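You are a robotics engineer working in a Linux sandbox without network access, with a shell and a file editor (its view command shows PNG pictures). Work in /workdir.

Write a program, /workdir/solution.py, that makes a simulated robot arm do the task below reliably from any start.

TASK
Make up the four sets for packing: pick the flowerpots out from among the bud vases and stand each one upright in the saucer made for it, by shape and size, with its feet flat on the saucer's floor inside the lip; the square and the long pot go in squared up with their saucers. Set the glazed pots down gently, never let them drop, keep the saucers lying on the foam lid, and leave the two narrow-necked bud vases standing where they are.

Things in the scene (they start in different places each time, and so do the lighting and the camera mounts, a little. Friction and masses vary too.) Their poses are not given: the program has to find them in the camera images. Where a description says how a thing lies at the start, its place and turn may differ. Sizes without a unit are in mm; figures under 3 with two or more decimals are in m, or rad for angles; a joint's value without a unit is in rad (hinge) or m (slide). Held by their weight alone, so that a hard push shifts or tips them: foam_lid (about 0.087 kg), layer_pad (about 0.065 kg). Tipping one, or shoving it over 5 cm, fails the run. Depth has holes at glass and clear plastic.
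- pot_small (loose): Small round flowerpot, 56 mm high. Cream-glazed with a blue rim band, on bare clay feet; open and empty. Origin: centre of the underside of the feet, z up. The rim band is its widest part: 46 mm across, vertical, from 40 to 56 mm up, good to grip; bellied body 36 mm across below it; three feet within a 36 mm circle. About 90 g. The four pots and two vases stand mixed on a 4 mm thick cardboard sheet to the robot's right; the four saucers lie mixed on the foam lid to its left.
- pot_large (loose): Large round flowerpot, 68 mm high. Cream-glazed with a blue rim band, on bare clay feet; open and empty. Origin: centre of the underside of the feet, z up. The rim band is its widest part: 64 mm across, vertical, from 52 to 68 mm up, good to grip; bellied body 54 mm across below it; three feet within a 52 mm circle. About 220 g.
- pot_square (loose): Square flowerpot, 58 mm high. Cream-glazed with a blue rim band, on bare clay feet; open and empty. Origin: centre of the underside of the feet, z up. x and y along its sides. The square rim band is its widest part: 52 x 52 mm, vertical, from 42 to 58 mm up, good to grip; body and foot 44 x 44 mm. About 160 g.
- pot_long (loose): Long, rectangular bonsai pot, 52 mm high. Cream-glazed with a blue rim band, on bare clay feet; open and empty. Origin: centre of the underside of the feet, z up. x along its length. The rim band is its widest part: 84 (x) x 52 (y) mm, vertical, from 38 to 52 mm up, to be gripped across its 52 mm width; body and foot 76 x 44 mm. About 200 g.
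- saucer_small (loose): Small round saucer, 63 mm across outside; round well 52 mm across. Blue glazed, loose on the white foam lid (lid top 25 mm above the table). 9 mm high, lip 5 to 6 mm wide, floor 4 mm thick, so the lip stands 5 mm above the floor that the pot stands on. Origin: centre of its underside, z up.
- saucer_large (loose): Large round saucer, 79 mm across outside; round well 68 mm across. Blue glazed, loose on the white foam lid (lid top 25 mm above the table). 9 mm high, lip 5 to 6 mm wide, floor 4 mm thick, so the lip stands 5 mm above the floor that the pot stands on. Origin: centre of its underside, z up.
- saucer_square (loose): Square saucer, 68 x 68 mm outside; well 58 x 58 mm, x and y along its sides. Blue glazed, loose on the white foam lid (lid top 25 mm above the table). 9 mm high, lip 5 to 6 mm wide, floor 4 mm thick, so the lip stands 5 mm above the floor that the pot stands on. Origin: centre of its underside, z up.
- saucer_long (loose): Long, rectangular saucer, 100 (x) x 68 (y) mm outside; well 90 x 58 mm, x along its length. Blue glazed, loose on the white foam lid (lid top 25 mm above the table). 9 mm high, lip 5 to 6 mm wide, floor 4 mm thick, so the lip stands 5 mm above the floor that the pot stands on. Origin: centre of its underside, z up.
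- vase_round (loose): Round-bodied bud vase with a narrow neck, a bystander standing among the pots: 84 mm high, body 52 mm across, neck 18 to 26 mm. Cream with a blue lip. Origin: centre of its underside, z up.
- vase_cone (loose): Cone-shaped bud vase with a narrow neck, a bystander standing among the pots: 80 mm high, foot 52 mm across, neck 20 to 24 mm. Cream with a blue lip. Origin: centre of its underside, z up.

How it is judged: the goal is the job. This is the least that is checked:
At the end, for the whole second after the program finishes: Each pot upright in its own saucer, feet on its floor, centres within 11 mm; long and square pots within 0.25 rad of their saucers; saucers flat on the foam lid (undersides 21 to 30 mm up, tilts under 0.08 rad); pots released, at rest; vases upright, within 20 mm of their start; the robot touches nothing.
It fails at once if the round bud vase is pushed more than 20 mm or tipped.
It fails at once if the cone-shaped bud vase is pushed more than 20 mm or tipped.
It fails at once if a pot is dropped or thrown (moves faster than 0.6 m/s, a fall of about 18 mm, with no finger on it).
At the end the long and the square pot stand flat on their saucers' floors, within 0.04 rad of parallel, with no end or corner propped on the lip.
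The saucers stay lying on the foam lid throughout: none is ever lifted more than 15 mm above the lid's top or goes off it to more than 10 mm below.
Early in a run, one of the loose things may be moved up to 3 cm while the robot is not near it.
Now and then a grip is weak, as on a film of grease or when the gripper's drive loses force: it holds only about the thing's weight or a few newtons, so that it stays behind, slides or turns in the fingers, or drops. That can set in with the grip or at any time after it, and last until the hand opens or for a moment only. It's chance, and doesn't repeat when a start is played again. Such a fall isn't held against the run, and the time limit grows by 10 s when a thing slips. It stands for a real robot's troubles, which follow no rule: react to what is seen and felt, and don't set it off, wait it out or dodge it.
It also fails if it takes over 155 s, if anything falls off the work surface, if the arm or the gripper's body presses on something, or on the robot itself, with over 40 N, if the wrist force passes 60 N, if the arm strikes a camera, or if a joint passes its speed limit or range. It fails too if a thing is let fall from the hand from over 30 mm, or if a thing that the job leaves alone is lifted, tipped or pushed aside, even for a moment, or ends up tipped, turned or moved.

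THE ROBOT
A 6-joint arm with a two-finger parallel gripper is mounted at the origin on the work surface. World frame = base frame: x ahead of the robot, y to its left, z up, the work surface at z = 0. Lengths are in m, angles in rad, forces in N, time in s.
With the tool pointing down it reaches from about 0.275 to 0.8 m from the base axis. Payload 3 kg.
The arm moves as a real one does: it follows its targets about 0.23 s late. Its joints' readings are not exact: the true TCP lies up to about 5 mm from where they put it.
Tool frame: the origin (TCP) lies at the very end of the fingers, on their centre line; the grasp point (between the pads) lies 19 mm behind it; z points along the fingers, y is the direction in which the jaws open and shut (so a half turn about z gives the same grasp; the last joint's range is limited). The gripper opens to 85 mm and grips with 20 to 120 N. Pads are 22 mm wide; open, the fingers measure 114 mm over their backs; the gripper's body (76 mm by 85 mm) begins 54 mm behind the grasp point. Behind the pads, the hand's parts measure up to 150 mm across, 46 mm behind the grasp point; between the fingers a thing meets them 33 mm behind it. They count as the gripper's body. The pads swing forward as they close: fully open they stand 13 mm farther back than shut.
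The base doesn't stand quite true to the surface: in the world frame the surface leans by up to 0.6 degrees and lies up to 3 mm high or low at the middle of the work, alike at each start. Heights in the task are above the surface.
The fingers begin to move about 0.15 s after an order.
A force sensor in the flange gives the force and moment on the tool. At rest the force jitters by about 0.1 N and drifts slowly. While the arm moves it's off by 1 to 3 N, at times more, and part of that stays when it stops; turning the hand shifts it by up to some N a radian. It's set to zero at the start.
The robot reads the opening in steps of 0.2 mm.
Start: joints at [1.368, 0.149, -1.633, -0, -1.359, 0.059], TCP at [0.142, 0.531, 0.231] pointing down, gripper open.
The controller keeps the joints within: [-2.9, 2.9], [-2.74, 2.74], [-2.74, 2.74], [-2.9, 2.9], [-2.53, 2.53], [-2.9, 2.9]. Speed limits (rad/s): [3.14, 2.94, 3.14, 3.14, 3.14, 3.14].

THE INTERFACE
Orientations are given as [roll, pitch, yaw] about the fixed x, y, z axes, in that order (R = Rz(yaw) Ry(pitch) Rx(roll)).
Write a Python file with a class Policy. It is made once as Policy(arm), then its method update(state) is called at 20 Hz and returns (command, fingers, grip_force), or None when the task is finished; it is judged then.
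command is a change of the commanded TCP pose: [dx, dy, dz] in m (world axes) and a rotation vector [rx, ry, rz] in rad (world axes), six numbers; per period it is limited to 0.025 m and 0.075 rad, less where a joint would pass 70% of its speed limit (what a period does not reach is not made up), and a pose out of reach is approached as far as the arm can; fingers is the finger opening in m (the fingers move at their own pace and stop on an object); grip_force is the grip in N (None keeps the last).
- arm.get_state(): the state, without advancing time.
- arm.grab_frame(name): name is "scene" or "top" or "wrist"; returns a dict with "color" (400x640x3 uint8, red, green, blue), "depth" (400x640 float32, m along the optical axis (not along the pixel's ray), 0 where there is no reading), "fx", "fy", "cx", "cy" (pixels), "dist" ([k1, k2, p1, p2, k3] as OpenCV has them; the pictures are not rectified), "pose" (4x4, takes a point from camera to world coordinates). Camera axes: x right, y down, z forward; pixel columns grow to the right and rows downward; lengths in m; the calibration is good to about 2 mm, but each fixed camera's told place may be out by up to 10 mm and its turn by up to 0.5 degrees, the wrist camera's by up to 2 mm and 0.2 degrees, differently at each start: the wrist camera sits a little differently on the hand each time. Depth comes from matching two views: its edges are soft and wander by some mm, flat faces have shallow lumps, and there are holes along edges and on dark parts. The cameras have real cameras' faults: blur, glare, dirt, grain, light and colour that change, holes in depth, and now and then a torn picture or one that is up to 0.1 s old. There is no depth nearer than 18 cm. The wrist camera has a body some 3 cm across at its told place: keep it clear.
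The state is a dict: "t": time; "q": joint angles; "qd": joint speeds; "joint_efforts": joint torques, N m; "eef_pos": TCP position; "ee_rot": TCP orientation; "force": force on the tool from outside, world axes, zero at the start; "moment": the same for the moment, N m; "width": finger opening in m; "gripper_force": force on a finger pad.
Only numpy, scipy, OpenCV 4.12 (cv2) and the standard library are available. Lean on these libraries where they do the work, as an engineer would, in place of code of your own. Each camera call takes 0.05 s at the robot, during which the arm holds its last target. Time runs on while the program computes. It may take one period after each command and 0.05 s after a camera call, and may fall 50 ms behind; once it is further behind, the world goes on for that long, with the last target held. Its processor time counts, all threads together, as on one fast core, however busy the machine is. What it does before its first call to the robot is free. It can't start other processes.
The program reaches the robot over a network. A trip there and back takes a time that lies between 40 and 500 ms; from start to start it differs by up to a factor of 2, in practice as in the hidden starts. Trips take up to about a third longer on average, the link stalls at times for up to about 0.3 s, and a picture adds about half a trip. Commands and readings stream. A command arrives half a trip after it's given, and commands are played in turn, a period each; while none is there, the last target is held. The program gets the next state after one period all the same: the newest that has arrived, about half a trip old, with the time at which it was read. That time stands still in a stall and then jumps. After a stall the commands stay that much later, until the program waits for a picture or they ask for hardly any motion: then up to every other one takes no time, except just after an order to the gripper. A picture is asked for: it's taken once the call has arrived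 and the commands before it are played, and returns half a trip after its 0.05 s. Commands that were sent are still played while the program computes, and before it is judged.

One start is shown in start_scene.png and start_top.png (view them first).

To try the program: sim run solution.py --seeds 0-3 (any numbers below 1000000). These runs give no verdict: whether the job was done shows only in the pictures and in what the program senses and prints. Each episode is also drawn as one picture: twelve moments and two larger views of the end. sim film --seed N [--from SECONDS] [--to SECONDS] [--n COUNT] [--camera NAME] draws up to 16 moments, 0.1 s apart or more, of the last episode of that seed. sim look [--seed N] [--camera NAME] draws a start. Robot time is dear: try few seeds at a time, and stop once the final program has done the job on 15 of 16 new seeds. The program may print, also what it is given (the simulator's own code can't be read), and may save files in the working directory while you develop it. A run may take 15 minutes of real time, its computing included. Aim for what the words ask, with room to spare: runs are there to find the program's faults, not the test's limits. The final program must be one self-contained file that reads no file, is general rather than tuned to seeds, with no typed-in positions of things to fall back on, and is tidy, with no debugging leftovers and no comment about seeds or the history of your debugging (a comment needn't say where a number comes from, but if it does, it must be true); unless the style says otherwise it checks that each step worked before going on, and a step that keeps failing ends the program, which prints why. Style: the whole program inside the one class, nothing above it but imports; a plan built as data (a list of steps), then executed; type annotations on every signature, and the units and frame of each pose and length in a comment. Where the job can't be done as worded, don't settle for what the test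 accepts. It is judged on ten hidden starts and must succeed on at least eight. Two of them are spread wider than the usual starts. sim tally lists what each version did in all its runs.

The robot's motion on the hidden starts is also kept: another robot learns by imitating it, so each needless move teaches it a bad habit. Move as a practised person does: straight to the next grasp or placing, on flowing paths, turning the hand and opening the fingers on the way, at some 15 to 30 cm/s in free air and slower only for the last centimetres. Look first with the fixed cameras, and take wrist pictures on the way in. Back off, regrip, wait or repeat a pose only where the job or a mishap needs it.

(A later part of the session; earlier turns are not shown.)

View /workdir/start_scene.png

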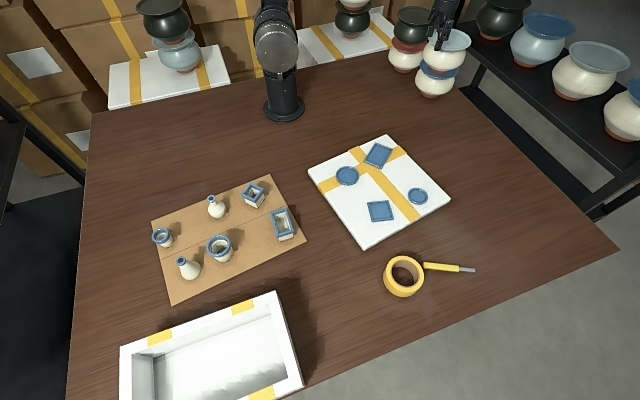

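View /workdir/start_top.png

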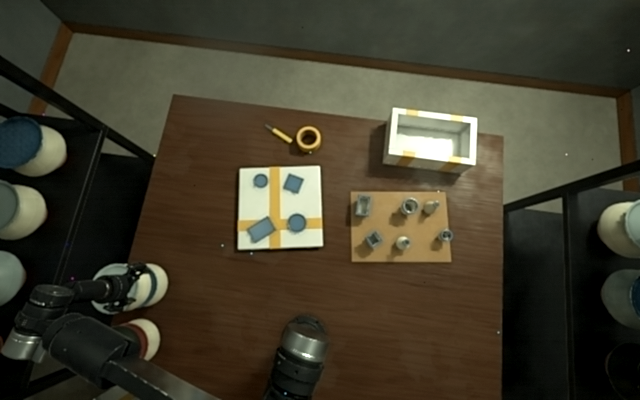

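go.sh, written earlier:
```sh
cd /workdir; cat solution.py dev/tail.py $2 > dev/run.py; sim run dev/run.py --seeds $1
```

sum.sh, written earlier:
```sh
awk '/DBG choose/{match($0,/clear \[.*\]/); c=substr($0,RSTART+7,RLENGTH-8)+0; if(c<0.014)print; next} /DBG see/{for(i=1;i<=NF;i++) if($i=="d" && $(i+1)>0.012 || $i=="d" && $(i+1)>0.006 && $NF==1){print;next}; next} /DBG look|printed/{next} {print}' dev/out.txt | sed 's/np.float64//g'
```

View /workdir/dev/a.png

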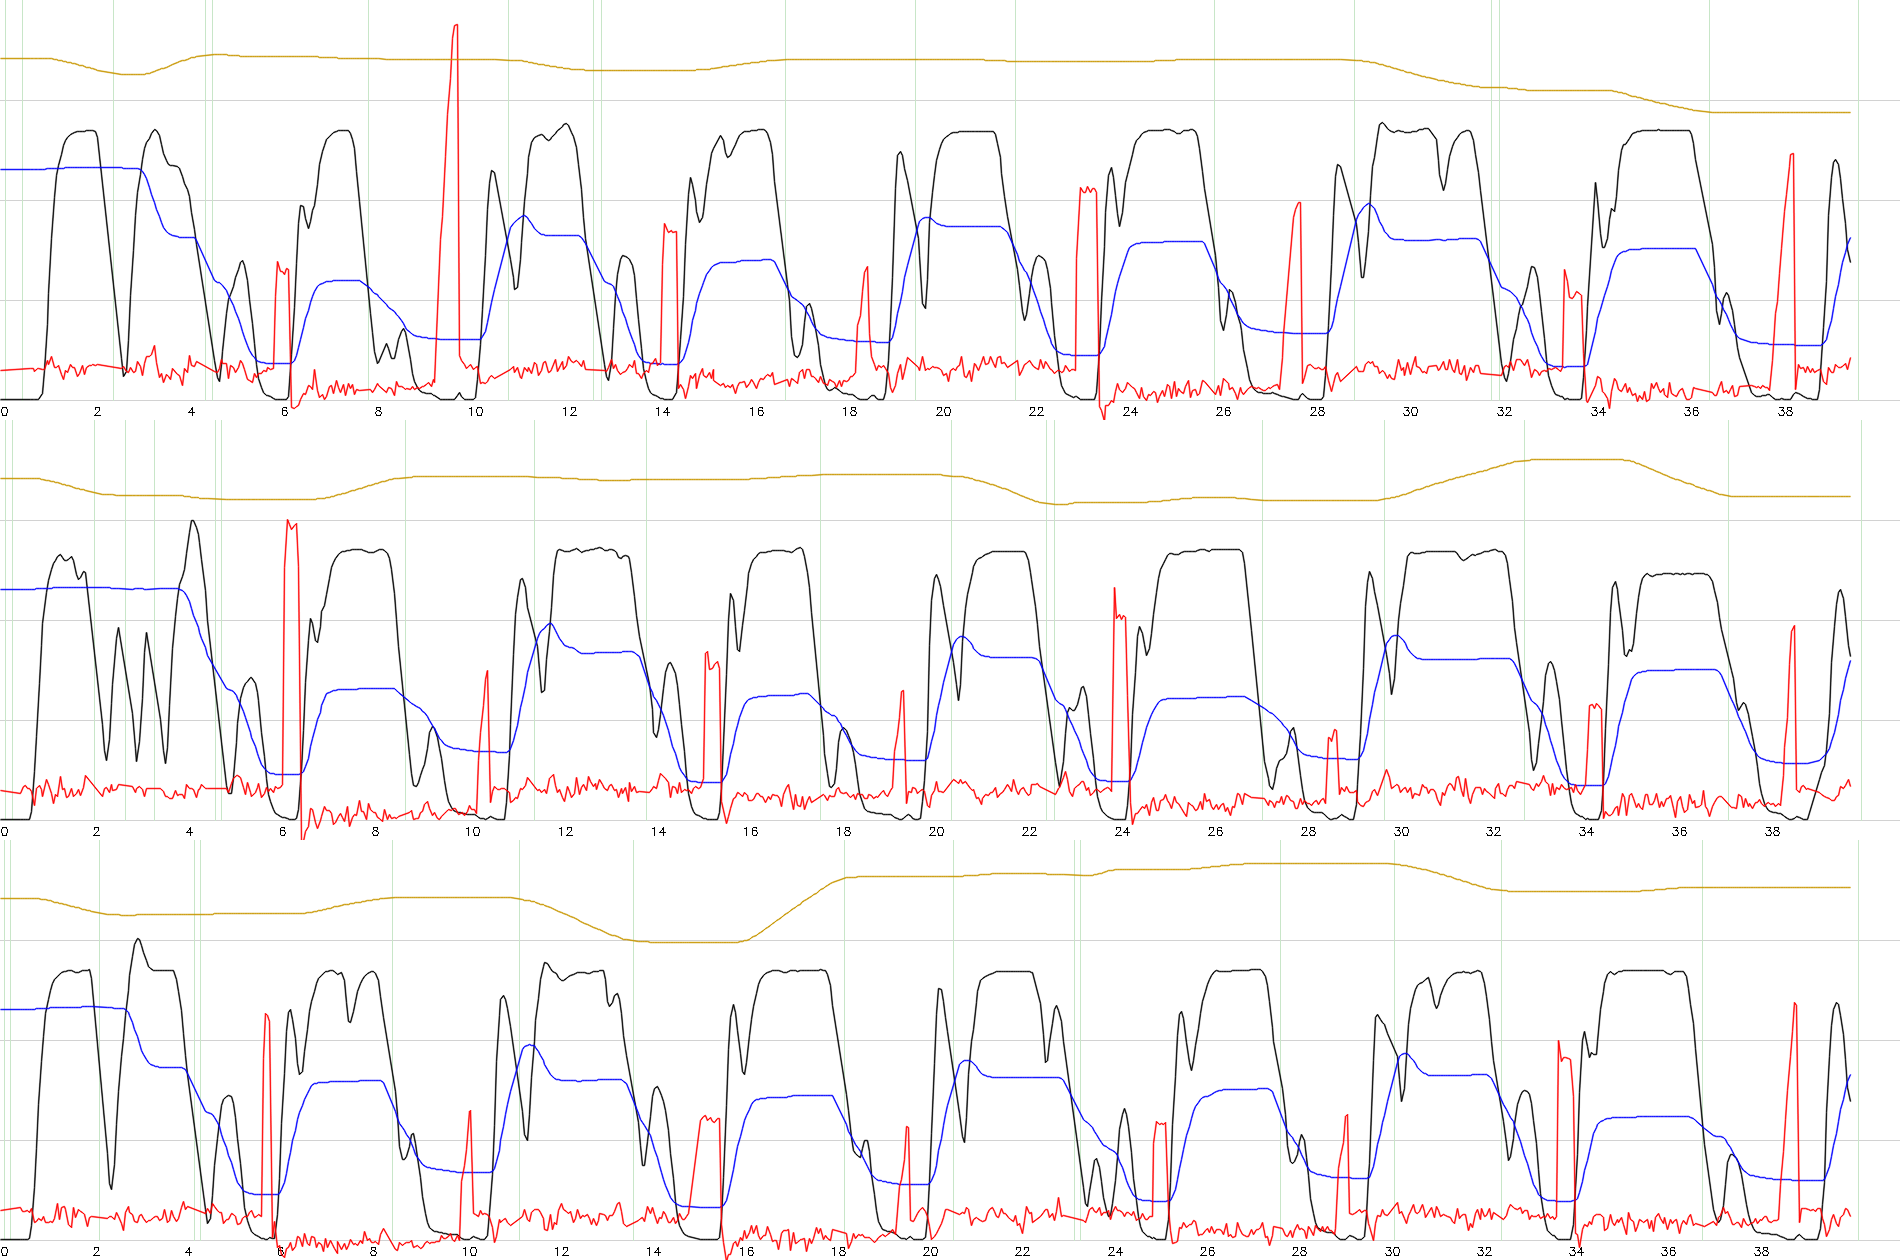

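```bash
cd /workdir && cat > dev/stale.py <<'E'
from u import *
from scipy.spatial.transform import Rotation as R
out=[];dz=[]
for p in sorted(glob.glob('dev/runs/*.pkl')):
    fr,log=load(p[9:-4])
    if fr[0]['name']!='wrist': continue
    def T(st):
        M=np.eye(4);M[:3,:3]=R.from_euler('xyz',st['ee_rot']).as_matrix();M[:3,3]=st['eef_pos'];return M
    m=np.linalg.inv(T(log[0][0]))@fr[0]['pose']
    S=sorted([l[0] for l in log]+[f['st'] for f in fr],key=lambda s:s['t']);t=np.array([s['t'] for s in S]);X=np.array([s['eef_pos'] for s in S])
    for i,f in enumerate(fr[1:],1):
        if f['name']!='wrist': continue
        x=(f['pose']@np.linalg.inv(m))[:3,3];tt=f['st']['t']+np.arange(-.35,.1,.005);Y=np.array([np.interp(tt,t,X[:,k]) for k in range(3)]).T
        v=np.linalg.norm(Y[70]-Y[50])/.1
        if v>.07:
            out.append(tt[np.linalg.norm(Y-x,axis=1).argmin()]-f['st']['t'])
            P=cloud(f)[::3,::3][f['depth'][::3,::3]>0];z=P[:,2]
            for lv in(.025,):
                k=abs(z-lv)<.012
                if k.sum()>4000: dz.append(np.median(z[k])-lv)
print(len(out),np.histogram(out,np.arange(-.3,.11,.025)));print(len(dz),np.sort(np.round(np.array(dz)*1000,1))[[0,1,2,3,-4,-3,-2,-1]])
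E
python3 dev/stale.py
```

```text
195 (array([  0,   0,   0,   1,   1,   2,   1,   2,  58, 121,   9,   0,   0,
         0,   0,   0]), array([-3.00000000e-01, -2.75000000e-01, -2.50000000e-01, -2.25000000e-01,
       -2.00000000e-01, -1.75000000e-01, -1.50000000e-01, -1.25000000e-01,
       -1.00000000e-01, -7.50000000e-02, -5.00000000e-02, -2.50000000e-02,
        2.77555756e-16,  2.50000000e-02,  5.00000000e-02,  7.50000000e-02,
        1.00000000e-01]))
116 [-2.7 -2.6 -2.5 -2.4  1.3  1.4  1.5  1.7]
```

```bash
cd /workdir && cat > dev/torn.py <<'E'
from u import *
res=[]
for p in sorted(glob.glob('dev/runs/*.pkl')):
    fr,log=load(p[9:-4])
    for i,f in enumerate(fr):
        g=cv2.blur(f['color'].astype(np.float32).mean(2),(5,1));d=np.abs(np.diff(g,axis=0)).mean(1);c=d[2:-2]/(np.maximum(np.maximum(d[:-4],d[4:]),np.maximum(d[1:-3],d[3:-1]))+.2)
        D=cv2.medianBlur(f['depth'],3);e=np.minimum(np.abs(np.diff(D,axis=0)),.02).mean(1);k=e[2:-2]/(np.maximum(np.maximum(e[:-4],e[4:]),np.maximum(e[1:-3],e[3:-1]))+5e-5)
        res.append((c.max(),c.argmax(),k.max(),k.argmax(),p[9:-4],i,f['name']))
print(len(res))
for r in sorted(res)[::-1][:10]: print(r)
print()
for r in sorted(res,key=lambda r:-r[2])[:6]: print(r)
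E
python3 dev/torn.py | sed 's/np\.[a-z0-9]*//g'
```

```text
405
((2.3794842), (392), (1.2038221), (98), '31de319c', 49, 'top')
((2.3134482), (240), (1.4798418), (326), '5008b74e', 16, 'wrist')
((2.1355336), (207), (1.1535687), (210), '31de319c', 76, 'top')
((2.1195853), (211), (1.1963354), (370), '31de319c', 28, 'top')
((2.0699444), (351), (1.1364521), (161), '31de319c', 55, 'top')
((2.0491297), (340), (1.2839255), (313), '31de319c', 85, 'top')
((1.9969904), (372), (1.1434388), (262), '31de319c', 64, 'top')
((1.9794638), (372), (1.1617048), (50), '31de319c', 67, 'top')
((1.9449006), (359), (1.151341), (370), '31de319c', 34, 'top')
((1.9305105), (86), (1.2566012), (258), '573053e6', 8, 'wrist')

((1.1548207), (311), (4.262229), (255), '9627afbd', 5, 'wrist')
((1.1041802), (199), (2.453495), (286), '3ebfc948', 12, 'wrist')
((1.5099658), (367), (2.438574), (385), '573053e6', 4, 'wrist')
((1.0809588), (98), (2.2814844), (383), 'cb5b1b2d', 8, 'wrist')
((1.6297373), (257), (2.2792296), (372), '9627afbd', 0, 'wrist')
((1.4048697), (55), (2.2589302), (322), 'a607064f', 6, 'wrist')
```

```bash
cd /workdir && python3 - <<'E'
import sys;sys.path.insert(0,'dev')
from u import *
im=[]
for r,i in[('5008b74e',16),('573053e6',8),('9627afbd',5)]:
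    f=load(r)[0][i];im.append(np.vstack([f['color'][...,::-1],zimg(f,0,.14)]))
cv2.imwrite('dev/a.png',np.hstack(im))
E
```

View /workdir/dev/a.png

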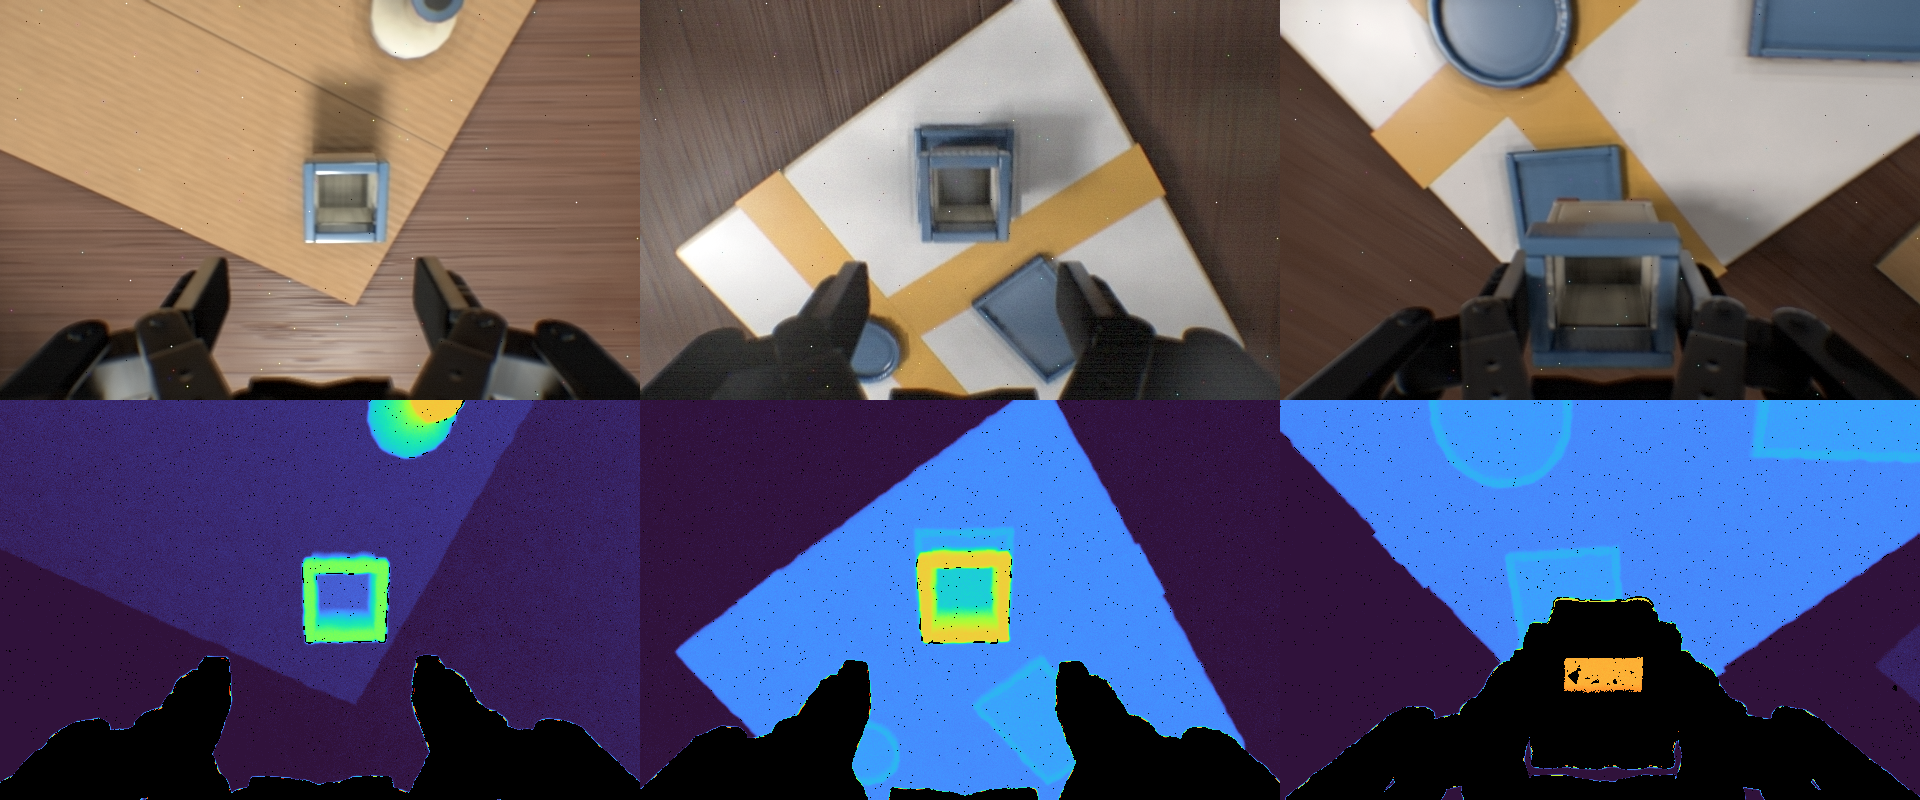

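```bash
cd /workdir && cat > dev/cov.py <<'E'
from u import *
fr,log=load('5008b74e');f=fr[2];ok=cv2.erode((cv2.medianBlur(f['depth'],5)>0).astype(np.uint8),np.ones((7,7)))>0
M=np.array([[0,-.9558,-.2939,.0744],[-1,0,0,0],[0,.2939,-.9558,.1438]])
rng=np.random.default_rng(0);L=[]
while len(L)<400:
    p=rng.uniform(-.125,.125,(4,2));d=np.linalg.norm(p[:,None]-p,axis=2)+np.eye(4)
    if d.min()>.11:
        a=rng.uniform(0,6.3);L.append(p@np.array([[np.cos(a),np.sin(a)],[-np.sin(a),np.cos(a)]]))
L=np.array(L);a=np.linspace(0,6.28,24);ring=L[:,:,None]+.038*np.c_[np.cos(a),np.sin(a)]
def vis(dx,dy,z):
    P=np.concatenate([ring-[dx,dy],np.full(ring.shape[:3]+(1,),.03-z)],-1);c=(P-M[:,3])@M[:,:3]
    u=(c[...,0]/c[...,2]*392+322).astype(int);v=(c[...,1]/c[...,2]*392+198).astype(int);m=(u>0)&(u<640)&(v>0)&(v<400)
    return (m&ok[v.clip(0,399),u.clip(0,639)]).mean(-1)
def good(V): s=np.sort(V,1);return ((s[:,0]>.55)&(s[:,1]>.8)).mean()
for z in(.23,.26,.29):
    print(z)
    for dy in(0,.04,.08): print('  dy',dy,[round(good(vis(dx,dy,z)),2) for dx in(-.04,-.02,0,.02,.04,.06)])
    print('  two',[round(good(np.maximum(vis(dx,.03,z),vis(dx-.07,-.09,z))),2) for dx in(0,.02,.04,.06)])
for r in sorted(glob.glob('dev/runs/*.pkl')):
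    T=load(r[9:-4])[0][6]['things']
    if 'saucer_long' in T:
        p=np.array([v[0] for k,v in T.items() if 'sau' in k]);print(np.round(np.linalg.norm(p-p.mean(0),axis=1).max(),3),end=' ')
E
python3 dev/cov.py | sed 's/np.float64//g'
```

```text
0.23
  dy 0 [(0.26), (0.44), (0.69), (0.84), (0.88), (0.8)]
  dy 0.04 [(0.26), (0.43), (0.66), (0.78), (0.8), (0.69)]
  dy 0.08 [(0.25), (0.38), (0.63), (0.68), (0.67), (0.58)]
  two [(0.75), (0.91), (1.0), (1.0)]
0.26
  dy 0 [(0.31), (0.52), (0.77), (0.92), (0.97), (0.93)]
  dy 0.04 [(0.31), (0.51), (0.75), (0.89), (0.92), (0.85)]
  dy 0.08 [(0.31), (0.5), (0.72), (0.83), (0.79), (0.68)]
  two [(0.79), (0.94), (1.0), (1.0)]
0.29
  dy 0 [(0.36), (0.6), (0.83), (0.97), (1.0), (0.98)]
  dy 0.04 [(0.36), (0.59), (0.81), (0.95), (0.98), (0.92)]
  dy 0.08 [(0.36), (0.58), (0.79), (0.91), (0.92), (0.82)]
  two [(0.83), (0.97), (1.0), (1.0)]
0.138 0.131 0.122 0.142 0.129 0.129 0.124 0.134 0.135 0.129 0.131 0.129 0.143 0.131
```

```bash
cd /workdir && cat > dev/exc.py <<'E'
from u import *
import sys
A=[];B=[];C=[]
for p in (sys.argv[1:] or [p[9:-4] for p in sorted(glob.glob('dev/runs/*.pkl'))]):
    fr,log=pickle.load(open('dev/runs/%s.pkl'%p,'rb'));X=np.array([l[0]['eef_pos'] for l in log]);g=np.array([l[0]['gripper_force'] for l in log])
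    for i in np.flatnonzero((g[:-1]>10)&(g[1:]<.1)):
        if X[i,2]<.08 and abs(log[i][1][-1])<.1:
            j=i
            while j<len(X)-1 and X[j,2]<X[i,2]+.025: j+=1
            A.append(np.linalg.norm(X[i:j+1,:2]-X[i,:2],axis=1).max())
            j=i
            while X[j,2]<X[i,2]+.008: j-=1
            C.append(np.linalg.norm(X[j:i+1,:2]-X[i,:2],axis=1).max())
    for i in np.flatnonzero((g[:-1]<.1)&(g[1:]>10)):
        if abs(log[i][1][-1])<.1:
            j=i
            while X[j,2]<X[i,2]+.025: j-=1
            B.append(np.linalg.norm(X[j:i+1,:2]-X[i,:2],axis=1).max())
for n,a in(('leaving',A),('to grip',B),('to seat',C)): print(n,len(a),(np.percentile(a,[50,90,100])*1000).round(1))
E
python3 dev/exc.py
```

```text
leaving 40 [5.8 6.9 9.1]
to grip 46 [0.8 2.8 3.3]
to seat 40 [0.4 1.  1.8]
```

```bash
cd /workdir && python3 - <<'E'
s=open('solution.py').read()
def rep(a,b,n=1):
    global s
    assert s.count(a)>=1,a
    s=s.replace(a,b)
def cut(a,b,new):
    global s
    i=s.index(a);j=s.index(b,i) if b else len(s)
    s=s[:i]+new+s[j:]
rep("GRIP_FORCE = 22.0 ","GRIP_FORCE = 25.0 ")
rep("""        self.sent = np.zeros(5) ""","""        self.touched = 0.0                     # m, world frame: TCP height at the last grip or release
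        self.sent = np.zeros(5) """)
rep("""        self.state = state
        self.forces.append(state["force"][2])
""","""        self.fresh = state["t"] != self.state.get("t")
        self.state = state
        self.forces.append(state["force"][2])
""")
rep("""        self.pose = np.zeros(5)  ""","""        self.fresh = False                     # whether the state is newer than the one before
        self.pose = np.zeros(5)  """)
cut("    def _look(self","    def _pick(",'''    def _look(self, _: str) -> Iterator[None]:
        """Finds the pots, the vases and the lid with the fixed cameras, until two pictures agree on the pots."""
        camera = self._grab("wrist")["pose"].copy()
        camera[:3, 3] -= self.pose[:3]
        self.mount = self._hand_frame(self.pose).inv().as_matrix() @ camera[:3]
        earlier = []
        for name in ("top", "scene", "top", "scene"):
            if self._read_table(self._level(self._cloud(self._grab(name)))):
                places = np.array([self.things["pot_" + n].xy for n in self.SETS])
                if any(np.linalg.norm(places - other, axis=1).max() < 0.035 for other in earlier):
                    return
                earlier.append(places)
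        yield
        raise self.Failure("the fixed cameras do not show four pots, two vases and the lid")

    def _survey(self, _: str) -> Iterator[None]:
        """Finds the saucers with the wrist camera while passing over the lid on the way to the pots."""
        for name in self.SETS:
            self.things["saucer_" + name] = self.Thing(self.SHAPES["saucer_" + name], self.lid, self.LID_TOP)
        yaw = self._azimuth(self.lid) + 0.6
        ahead = np.array([np.cos(yaw), np.sin(yaw), 0, 0, 0])
        over = np.array([*self.lid, 0.25, yaw, 0.0])
        while self._span(over + 0.03 * ahead - self.pose) > 0.03:
            yield from self._advance(over + 0.03 * ahead)
        for _ in range(2):
            if (yield from self._find_saucers(self._heading_for_pots())):
                return
            for _ in range(4):
                yield from self._advance(self._heading_for_pots())
        for shift in (0.09, -0.03):
            view = over + shift * ahead + [0, 0, 0.04, 0, 0]
            yield from self._fly(view, cruise=view[2])
            if (yield from self._find_saucers(view)):
                return
        raise self.Failure("not all four saucers can be seen on the lid")

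''')
rep("""        self._refresh(self._confirm(key, 0.45), [n for n, t in self.things.items() if n != key and t.shape.kind != "saucer"
                                                and np.linalg.norm(t.xy - pot.xy) < (0.13 if t.yaw_weight else 0.3)])
""","""        neighbours = [n for n in self._near(pot.xy, 0.14) if n != key and not n.startswith("saucer")]
        self._refresh(self._confirm(key, 0.45), neighbours)
""")
rep("""        gate = pot.base + pot.shape.height + 0.025
        yield from self._fly(goal, max(self.pose[2], gate), gate=gate, speed=0.15)
""","""        yield from self._fly(goal, self.pose[2], gate=pot.base + pot.shape.height + 0.025, speed=0.15)
""")
rep("gate=top + 0.075, stop","gate=top + 0.065, stop")
rep("gate=goal[2] + 0.05, stop=goal[2] + 0.045)","gate=goal[2] + 0.048, stop=goal[2] + 0.045)")
cut("        for _ in range(2):\n            waiting","    def _find(self",'''        saucers = ["saucer_" + name] + ["saucer_" + step.name for step in self.plan[:2] if step.action == "place"]
        for _ in range(2):
            seen = self._refresh(self._grab("wrist"), ["pot_" + name] + saucers)
            fault = self._fault(name) if "pot_" + name in seen else "it is not to be seen in its saucer"
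            if not fault:
                return
        raise self.Failure(fault)

''')
rep("[n for n, t in self.things.items() if n != key and np.linalg.norm(t.xy - spot) < 0.2]","[n for n in self._near(spot, 0.2) if n != key]")
cut("        self.things[key] = pot\n        remedy","    def _stand_up",'''        struck = {*self._near(self.things[key].xy, 0.1), *self._near(spot, 0.1)}
        done = [n for n in self.SETS if n != name and all(step.name != n for step in self.plan)]
        self.things[key] = pot
        remedy = ["stand_up"] * bool(pot.pitch) + ["pick", "place"] * bool(self._fault(name)) + ["inspect"]
        self.plan[:0] = [self.Step(action, name) for action in remedy]
        self.plan += [self.Step("inspect", n) for n in done if "pot_" + n in struck]

''')
rep("""            yield from self._fly(over, max(height, self.pose[2]))
""","""            yield from self._fly(over, height)
""")
rep("max(0.17, self.pose[2]))","cruise=0.17)")
rep("""                self.held = name
""","""                self.held = name
                self.touched = self.pose[2] = max(self.pose[2], self.state["eef_pos"][2])
""")
cut("        goal[2] += 0.002\n","        self.velocity[:] = 0\n        self.held = None",'''        lowest = landing - 0.005 - 0.008 * abs(goal[4])
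        goal[2] += 0.0008
        descent = self._fly(goal, self.pose[2], gate=landing + 0.018, speed=0.08)
        above = 0  # DBG
        while self.pose[2] > lowest:
            above = self.state["eef_pos"][2] - landing
            if above < 0.025 and self._pressure() > (3.0 if above < 0.003 else 8.0):
                break
            if next(descent, True):
                self._watch()
                self.pose[2] -= self.CREEP * self.PERIOD * self.fresh
            yield
        print("DBG touch", name, "above %.4f cmd %.4f" % (above, self.pose[2] - landing), np.round(list(self.forces)[-5:], 1), self.state['gripper_force'])
        self.touched = self.pose[2] = max(self.pose[2], self.state["eef_pos"][2])
''')
rep("    ACCELERATION = 0.7 ","    CREEP = 0.003         # m/s while feeling for the saucer's floor\n    ACCELERATION = 0.7 ")
rep("""            change = gap / distance * min(speed, braking, distance / self.PERIOD) - self.velocity * axes
""","""            # A brisk start upwards swings the hand sideways, while the fingers are still beside a pot.
            easing = 0.03 + 5 * abs(self.pose[2] - self.touched) if gap[2] > 0 else speed
            change = gap / distance * min(speed, braking, easing, distance / self.PERIOD) - self.velocity * axes
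""")
cut("        risen = False\n        while True:","    def _arrive",'''        gate = goal[2] if gate is None else gate
        risen = False
        while True:
            across = self._span(goal - self.pose)
            if across < 1e-4 and self.pose[2] <= stop:
                return
            if across < 1e-4 and abs(self.pose[2] - goal[2]) < 1e-4:
                self.velocity[:] = 0
                return
            if across > 0.04:
                height = np.clip(self.pose[2], cruise, cruise + 0.25 * (across - 0.04))
            else:
                height = min(cruise, gate + 0.7 * across) if across > 0.003 else goal[2]
            risen = risen or self.pose[2] > height - 0.03
            aim = (goal if risen else self.pose).copy()
            aim[2] = height
            yield from self._advance(aim, speed)

''')
rep("""    def _wide(self""","""    def _near(self, xy: np.ndarray, radius: float) -> list[str]:
        \"\"\"The things within `radius` (m) of a place (m, world frame).\"\"\"
        return [key for key, thing in self.things.items() if np.linalg.norm(thing.xy - xy) < radius]

    def _wide(self""")
rep("""        labels, _ = ndimage.label(ndimage.binary_opening(abs(top - self.LID_TOP - 0.003) < 0.010, iterations=2))
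""","""        level = ndimage.binary_closing(abs(top - self.LID_TOP - 0.003) < 0.010)
        labels, _ = ndimage.label(ndimage.binary_opening(level, iterations=3))
""")
rep("for thing in things.values()) < 0.08","for thing in things.values()) < 0.05")
rep("""        if not old.yaw_weight or np.linalg.norm(new.xy - old.xy) > 0.006:
            return False
        if skew ** 2 > 3.5 ** 2 * (1 / old.yaw_weight + 1 / new.yaw_weight):
""","""        if not old.yaw_weight:
            return new.score > 0.7 and np.linalg.norm(new.xy - old.xy) < 0.022
        if np.linalg.norm(new.xy - old.xy) > 0.006 or skew ** 2 > 3.5 ** 2 * (1 / old.yaw_weight + 1 / new.yaw_weight):
""")
cut("    def _refresh","    def _measure_hold",'''    def _refresh(self, frame: dict[str, Any], keys: list[str]) -> list[str]:
        """Updates those of the named things that a wrist picture shows well, and lists them."""
        cloud, seen = self._cloud(frame), []
        for key in keys:
            old = self.things[key]
            covered = old.shape.kind == "saucer" and key.replace("saucer", "pot") in self._near(old.xy, 0.02)
            thing = self._fit(cloud, old, 0.02, 0.25) if covered else self._fit(cloud, old, 0.055, 0.55)
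            if thing is not None:
                self._merge(key, thing)
                seen.append(key)
        return seen

    def _find_saucers(self, heading: np.ndarray) -> Generator[None, None, bool]:
        """Searches a wrist picture for saucers, moving on to the pose `heading`; True once all four are known."""
        cloud = self._cloud(self._grab("wrist"))
        keys = ["saucer_" + name for name in ("long", "large", "square", "small")]  # a square fits in a long one
        for key in keys:
            yield from self._advance(heading)
            guess = self.Thing(self.SHAPES[key], self.lid, self.LID_TOP)
            saucer = self._fit(cloud, guess, 0.2, max(self.things[key].score, 0.35)) or self.things[key]
            self.things[key] = saucer
            if saucer.score > 0.65:
                cloud = cloud[self._outline_distance(saucer.shape, cloud[:, :2] - saucer.xy, saucer.yaw) > 0.005]
        saucers = [self.things[key] for key in keys]
        for a, b in permutations(saucers, 2):
            if np.linalg.norm(a.xy - b.xy) < 0.055 and a.score < b.score:
                a.score = 0.0
        print("DBG saucers", [round(self.things[key].score, 2) for key in keys])
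        scores = sorted(saucer.score for saucer in saucers)
        return scores[0] > 0.48 and scores[1] > 0.62

''')
rep("from typing import Any, Iterator","from typing import Any, Generator, Iterator")
rep("self.mount = np.eye(4)                 #","self.mount = np.eye(3, 4)              #")
rep("[0.0, 0.003, 0.1]","[0.0, 0.0025, 0.1]")
open('solution.py','w').write(s)
s=open('dev/u.py').read().replace("a.d={'wrist':fr[0],'scene':fr[1]}","a.d={f['name']:f for f in fr[2::-1]};a.d.setdefault('top',a.d['scene'])");open('dev/u.py','w').write(s)
E
cat > dev/t8.py <<'E'
import sys;sys.path.insert(0,'/workdir')
from u import *
from solution import Policy
class A:
    def grab_frame(s,n): s.n+=1;return s.d[n]
d0=pickle.load(open('dev/fx/0.pkl','rb'))
for p in sorted(glob.glob('dev/fx/*.pkl')):
    a=A();a.n=0;a.d=dict(d0,**pickle.load(open(p,'rb')));P=Policy(a);P.update(d0['st']);print(p,a.n,P.lid.round(3),len(P.fixtures),min(np.linalg.norm(P.fixtures[:,:2]-t.xy,axis=1).min().round(3) for t in P.things.values()))
E
python3 dev/t8.py | grep -v DBG; rm dev/runs/31de* dev/runs/bbcf*; sh dev/go.sh 10-13 > dev/out.txt; sh dev/sum.sh; ids=$(grep ' ID ' dev/out.txt | awk '{print $2}'); python3 dev/exc.py $ids; python3 dev/plot.py $ids
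```

View /workdir/dev/a.png

```text
dev/fx/0.pkl 3 [0.468 0.284] 510 0.166
dev/fx/49b7dfaa.pkl 3 [0.458 0.287] 500 0.1
dev/fx/4f585b86.pkl 3 [0.468 0.356] 513 0.175
dev/fx/501cda5e.pkl 3 [0.491 0.252] 536 0.117
dev/fx/573a21cd.pkl 3 [0.519 0.156] 532 0.091
dev/fx/5d36701b.pkl 3 [0.505 0.359] 535 0.174
dev/fx/6833eee1.pkl 3 [0.453 0.305] 514 0.258
dev/fx/8eedef89.pkl 3 [0.464 0.325] 493 0.14
dev/fx/ba09c7ff.pkl 3 [0.493 0.248] 520 0.159
dev/fx/c220d05b.pkl 3 [0.515 0.307] 529 0.09
dev/fx/d05b2808.pkl 3 [0.453 0.31 ] 540 0.2
dev/fx/d10867f8.pkl 3 [0.517 0.249] 507 0.193
seed 10: ran (39.72 s, 0.82 s of it while the program computed)
  peaks (forces smoothed over 0.04 s; joint_speed as a share of its limit): {'wrist_N': 31.01, 'joint_speed': 0.31}
    ID d660a0c7
    DBG saucers [0.49, 0.72, 0.65, 0.84]
    DBG hold square [-0.0004 -0.0323  0.    ] [-0.0017 -0.0325  0.0002] [(1.03), (1.03)] 101 185 119
    DBG touch square above 0.0005 cmd -0.0011 [-2.1 -1.9 -2.  -2.4  1.8] 27.03618586063385
    DBG fault square off 0.0019 skew 0.010 tilt 0.007 dz -0.0000 score 0.85 0.41
    DBG hold large [-0.0004 -0.04    0.    ] [-0.0016 -0.0411  0.0176] [(1.66), (1.66)] 96 200 222
    DBG touch large above -0.0008 cmd -0.0023 [-2.6 -2.5 -3.  -1.8  1.8] 28.433809764683247
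    DBG fault large off 0.0010 skew 0.000 tilt 0.007 dz -0.0012 score 0.87 0.41
    DBG hold small [-0.0004 -0.0314  0.    ] [-0.0003 -0.0303  0.0029] [(1.37), (1.58)] 106 180 43
    DBG touch small above -0.0009 cmd -0.0029 [ 1.5  1.8  1.6  1.4 11. ] 26.628040177747607
    DBG fault small off 0.0012 skew 0.000 tilt 0.007 dz -0.0011 score 0.85 0.51
    DBG hold long [-0.0004 -0.0265  0.    ] [-0.0016 -0.0266  0.0147] [(0.75), (0.75)] 85 200 150
    DBG touch long above 0.0001 cmd -0.0016 [-1.3 -1.5 -1.  -1.2  4.3] 27.088180482387543
    DBG fault long off 0.0017 skew 0.010 tilt 0.002 dz 0.0000 score 0.88 0.40
    All four pots stand in their saucers.
seed 11: ran (44.98 s, 0.58 s of it while the program computed)
  peaks (forces smoothed over 0.04 s; joint_speed as a share of its limit): {'wrist_N': 24.92, 'joint_speed': 0.31}
    ID e5307d49
    DBG saucers [0.66, 0.69, 0.64, 0.61]
    DBG see pot_square [ 464.2 -123.2] -0.030 z 0.0061 sc 0.82 d 0.0132 sk 0.030 w 0
    DBG see pot_large [ 479.9 -216.3] 0.000 z 0.0064 sc 0.68 d 0.0146 sk 0.000 w 0
    DBG hold square [-0.0002 -0.0322  0.    ] [-0.0019 -0.0326  0.0203] [(1.12), (1.12)] 101 184 117
    DBG touch square above 0.0003 cmd -0.0014 [-1.2 -0.9 -0.7 -0.3  4. ] 27.08190679550171
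    DBG fault square off 0.0017 skew 0.003 tilt 0.003 dz -0.0001 score 0.84 0.37
    DBG hold large [-0.0004 -0.0399  0.    ] [-0.0015 -0.041   0.0189] [(3.08), (3.08)] 96 200 228
    DBG touch large above -0.0005 cmd -0.0022 [-3.  -2.7 -2.6 -0.7  1.1] 28.501918762922287
    DBG fault large off 0.0015 skew 0.000 tilt 0.003 dz -0.0011 score 0.88 0.45
    DBG see pot_long [ 451.8 -328.5] 0.196 z 0.0079 sc 0.83 d 0.0124 sk -0.065 w 0
    DBG hold long [-0.0004 -0.0264  0.    ] [-0.0009 -0.0267 -0.0093] [(0.99), (0.99)] 85 200 153
    DBG touch long above 0.0005 cmd -0.0014 [-1.  -0.9 -0.9  0.4  3.6] 27.064904272556305
    DBG fault long off 0.0013 skew 0.003 tilt 0.008 dz -0.0002 score 0.89 0.34
    DBG hold small [-0.0003 -0.0313  0.    ] [-0.0006 -0.0309  0.0153] [(0.41), (0.41)] 107 179 31
    DBG touch small above -0.0006 cmd -0.0023 [-0.1 -0.2  0.   2.6  4.3] 25.921127619221807
    DBG fault small off 0.0017 skew 0.000 tilt 0.026 dz -0.0013 score 0.86 0.48
    All four pots stand in their saucers.
seed 12: ran (43.25 s, 0.57 s of it while the program computed)
  peaks (forces smoothed over 0.04 s; joint_speed as a share of its limit): {'wrist_N': 26.18, 'joint_speed': 0.24}
    ID 37facaa3
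    DBG saucers [0.69, 0.73, 0.73, 0.7]
    DBG hold large [ 0.0001 -0.0401  0.    ] [-0.0006 -0.0408  0.012 ] [(3.08), (3.08)] 95 200 234
    DBG touch large above -0.0007 cmd -0.0023 [-3.5 -2.5 -2.1 -0.3  1.3] 28.488897057250142
    DBG fault large off 0.0012 skew 0.000 tilt 0.006 dz -0.0011 score 0.88 0.40
    DBG hold small [-0.0003 -0.0314  0.    ] [ 0.0002 -0.0307 -0.0168] [(0.73), (0.73)] 106 180 22
    DBG touch small above -0.0010 cmd -0.0026 [-0.6 -0.6 -0.6  1.1  3.6] 25.994067136198282
    DBG fault small off 0.0004 skew 0.000 tilt 0.003 dz -0.0011 score 0.83 0.52
    DBG hold long [-0.0004 -0.0264  0.    ] [-0.0014 -0.0263  0.007 ] [(0.78), (0.78)] 85 200 143
    DBG touch long above 0.0004 cmd -0.0014 [-2.3 -2.3 -2.5 -0.4  0.9] 27.088202834129333
    DBG fault long off 0.0014 skew 0.001 tilt 0.003 dz 0.0004 score 0.89 0.36
    DBG hold square [-0.0004 -0.0323  0.    ] [-0.0015 -0.0322 -0.0018] [(1.07), (1.07)] 101 185 112
    DBG touch square above 0.0003 cmd -0.0016 [-1.5 -1.2 -1.3 -1.2  3.4] 26.98221355676651
    DBG fault square off 0.0013 skew 0.006 tilt 0.006 dz 0.0002 score 0.84 0.38
    All four pots stand in their saucers.
seed 13: ran (41.62 s, 0.52 s of it while the program computed)
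  peaks (forces smoothed over 0.04 s; joint_speed as a share of its limit): {'wrist_N': 16.56, 'joint_speed': 0.17}
    ID 37f5f1fa
    DBG saucers [0.74, 0.65, 0.81, 0.7]
    DBG choose pot_large [ 0.507 -0.079  0.043  0.516  0.   ] clear [0.0132]
    DBG hold large [-0.0004 -0.0397  0.    ] [-0.0017 -0.0401  0.0209] [(2.78), (2.78)] 96 200 211
    DBG touch large above -0.0011 cmd -0.0028 [-1.8 -1.9 -1.3  0.8  3.2] 28.3302194353746
    DBG choose pot_long [ 0.614 -0.124  0.032  0.362  0.   ] clear [0.0076]
    DBG fault large off 0.0016 skew 0.000 tilt 0.007 dz -0.0009 score 0.84 0.46
    DBG choose pot_long [ 0.614 -0.124  0.032  0.362  0.   ] clear [0.0076]
    DBG choose pot_long [ 0.614 -0.127  0.032  0.365  0.   ] clear [0.0059]
    DBG hold long [-0.0004 -0.0263  0.    ] [-0.0016 -0.0267  0.011 ] [(0.73), (0.73)] 85 200 140
    DBG touch long above 0.0004 cmd -0.0016 [-1.7 -1.9 -1.7 -1.4  4.2] 27.28363037109375
    DBG fault long off 0.0024 skew 0.002 tilt 0.005 dz 0.0003 score 0.92 0.38
    DBG hold square [-0.0002 -0.0322  0.    ] [-0.0006 -0.0319 -0.0135] [(0.87), (0.87)] 100 185 108
    DBG touch square above 0.0004 cmd -0.0014 [-1.  -0.5 -0.9 -0.8  2. ] 26.743251979351044
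    DBG fault square off 0.0013 skew 0.012 tilt 0.003 dz 0.0003 score 0.86 0.38
    DBG hold small [-0.0003 -0.0316  0.    ] [-0.0002 -0.0319 -0.024 ] [(0.57), (0.57)] 106 180 28
    DBG touch small above -0.0007 cmd -0.0025 [-1.4 -1.7 -0.5  1.6  3.2] 25.95993898808956
    DBG fault small off 0.0016 skew 0.000 tilt 0.004 dz -0.0009 score 0.87 0.50
    All four pots stand in their saucers.
seed 10 drawn, picture: /workdir/pics/film_34_10.png
seed 11 drawn, picture: /workdir/pics/film_34_11.png
seed 12 drawn, picture: /workdir/pics/film_34_12.png
seed 13 drawn, picture: /workdir/pics/film_34_13.png
4 run
leaving 13 [5.4 5.9 6.1]
to grip 13 [0.7 2.2 2.8]
to seat 13 [0.4 1.6 3.1]
```

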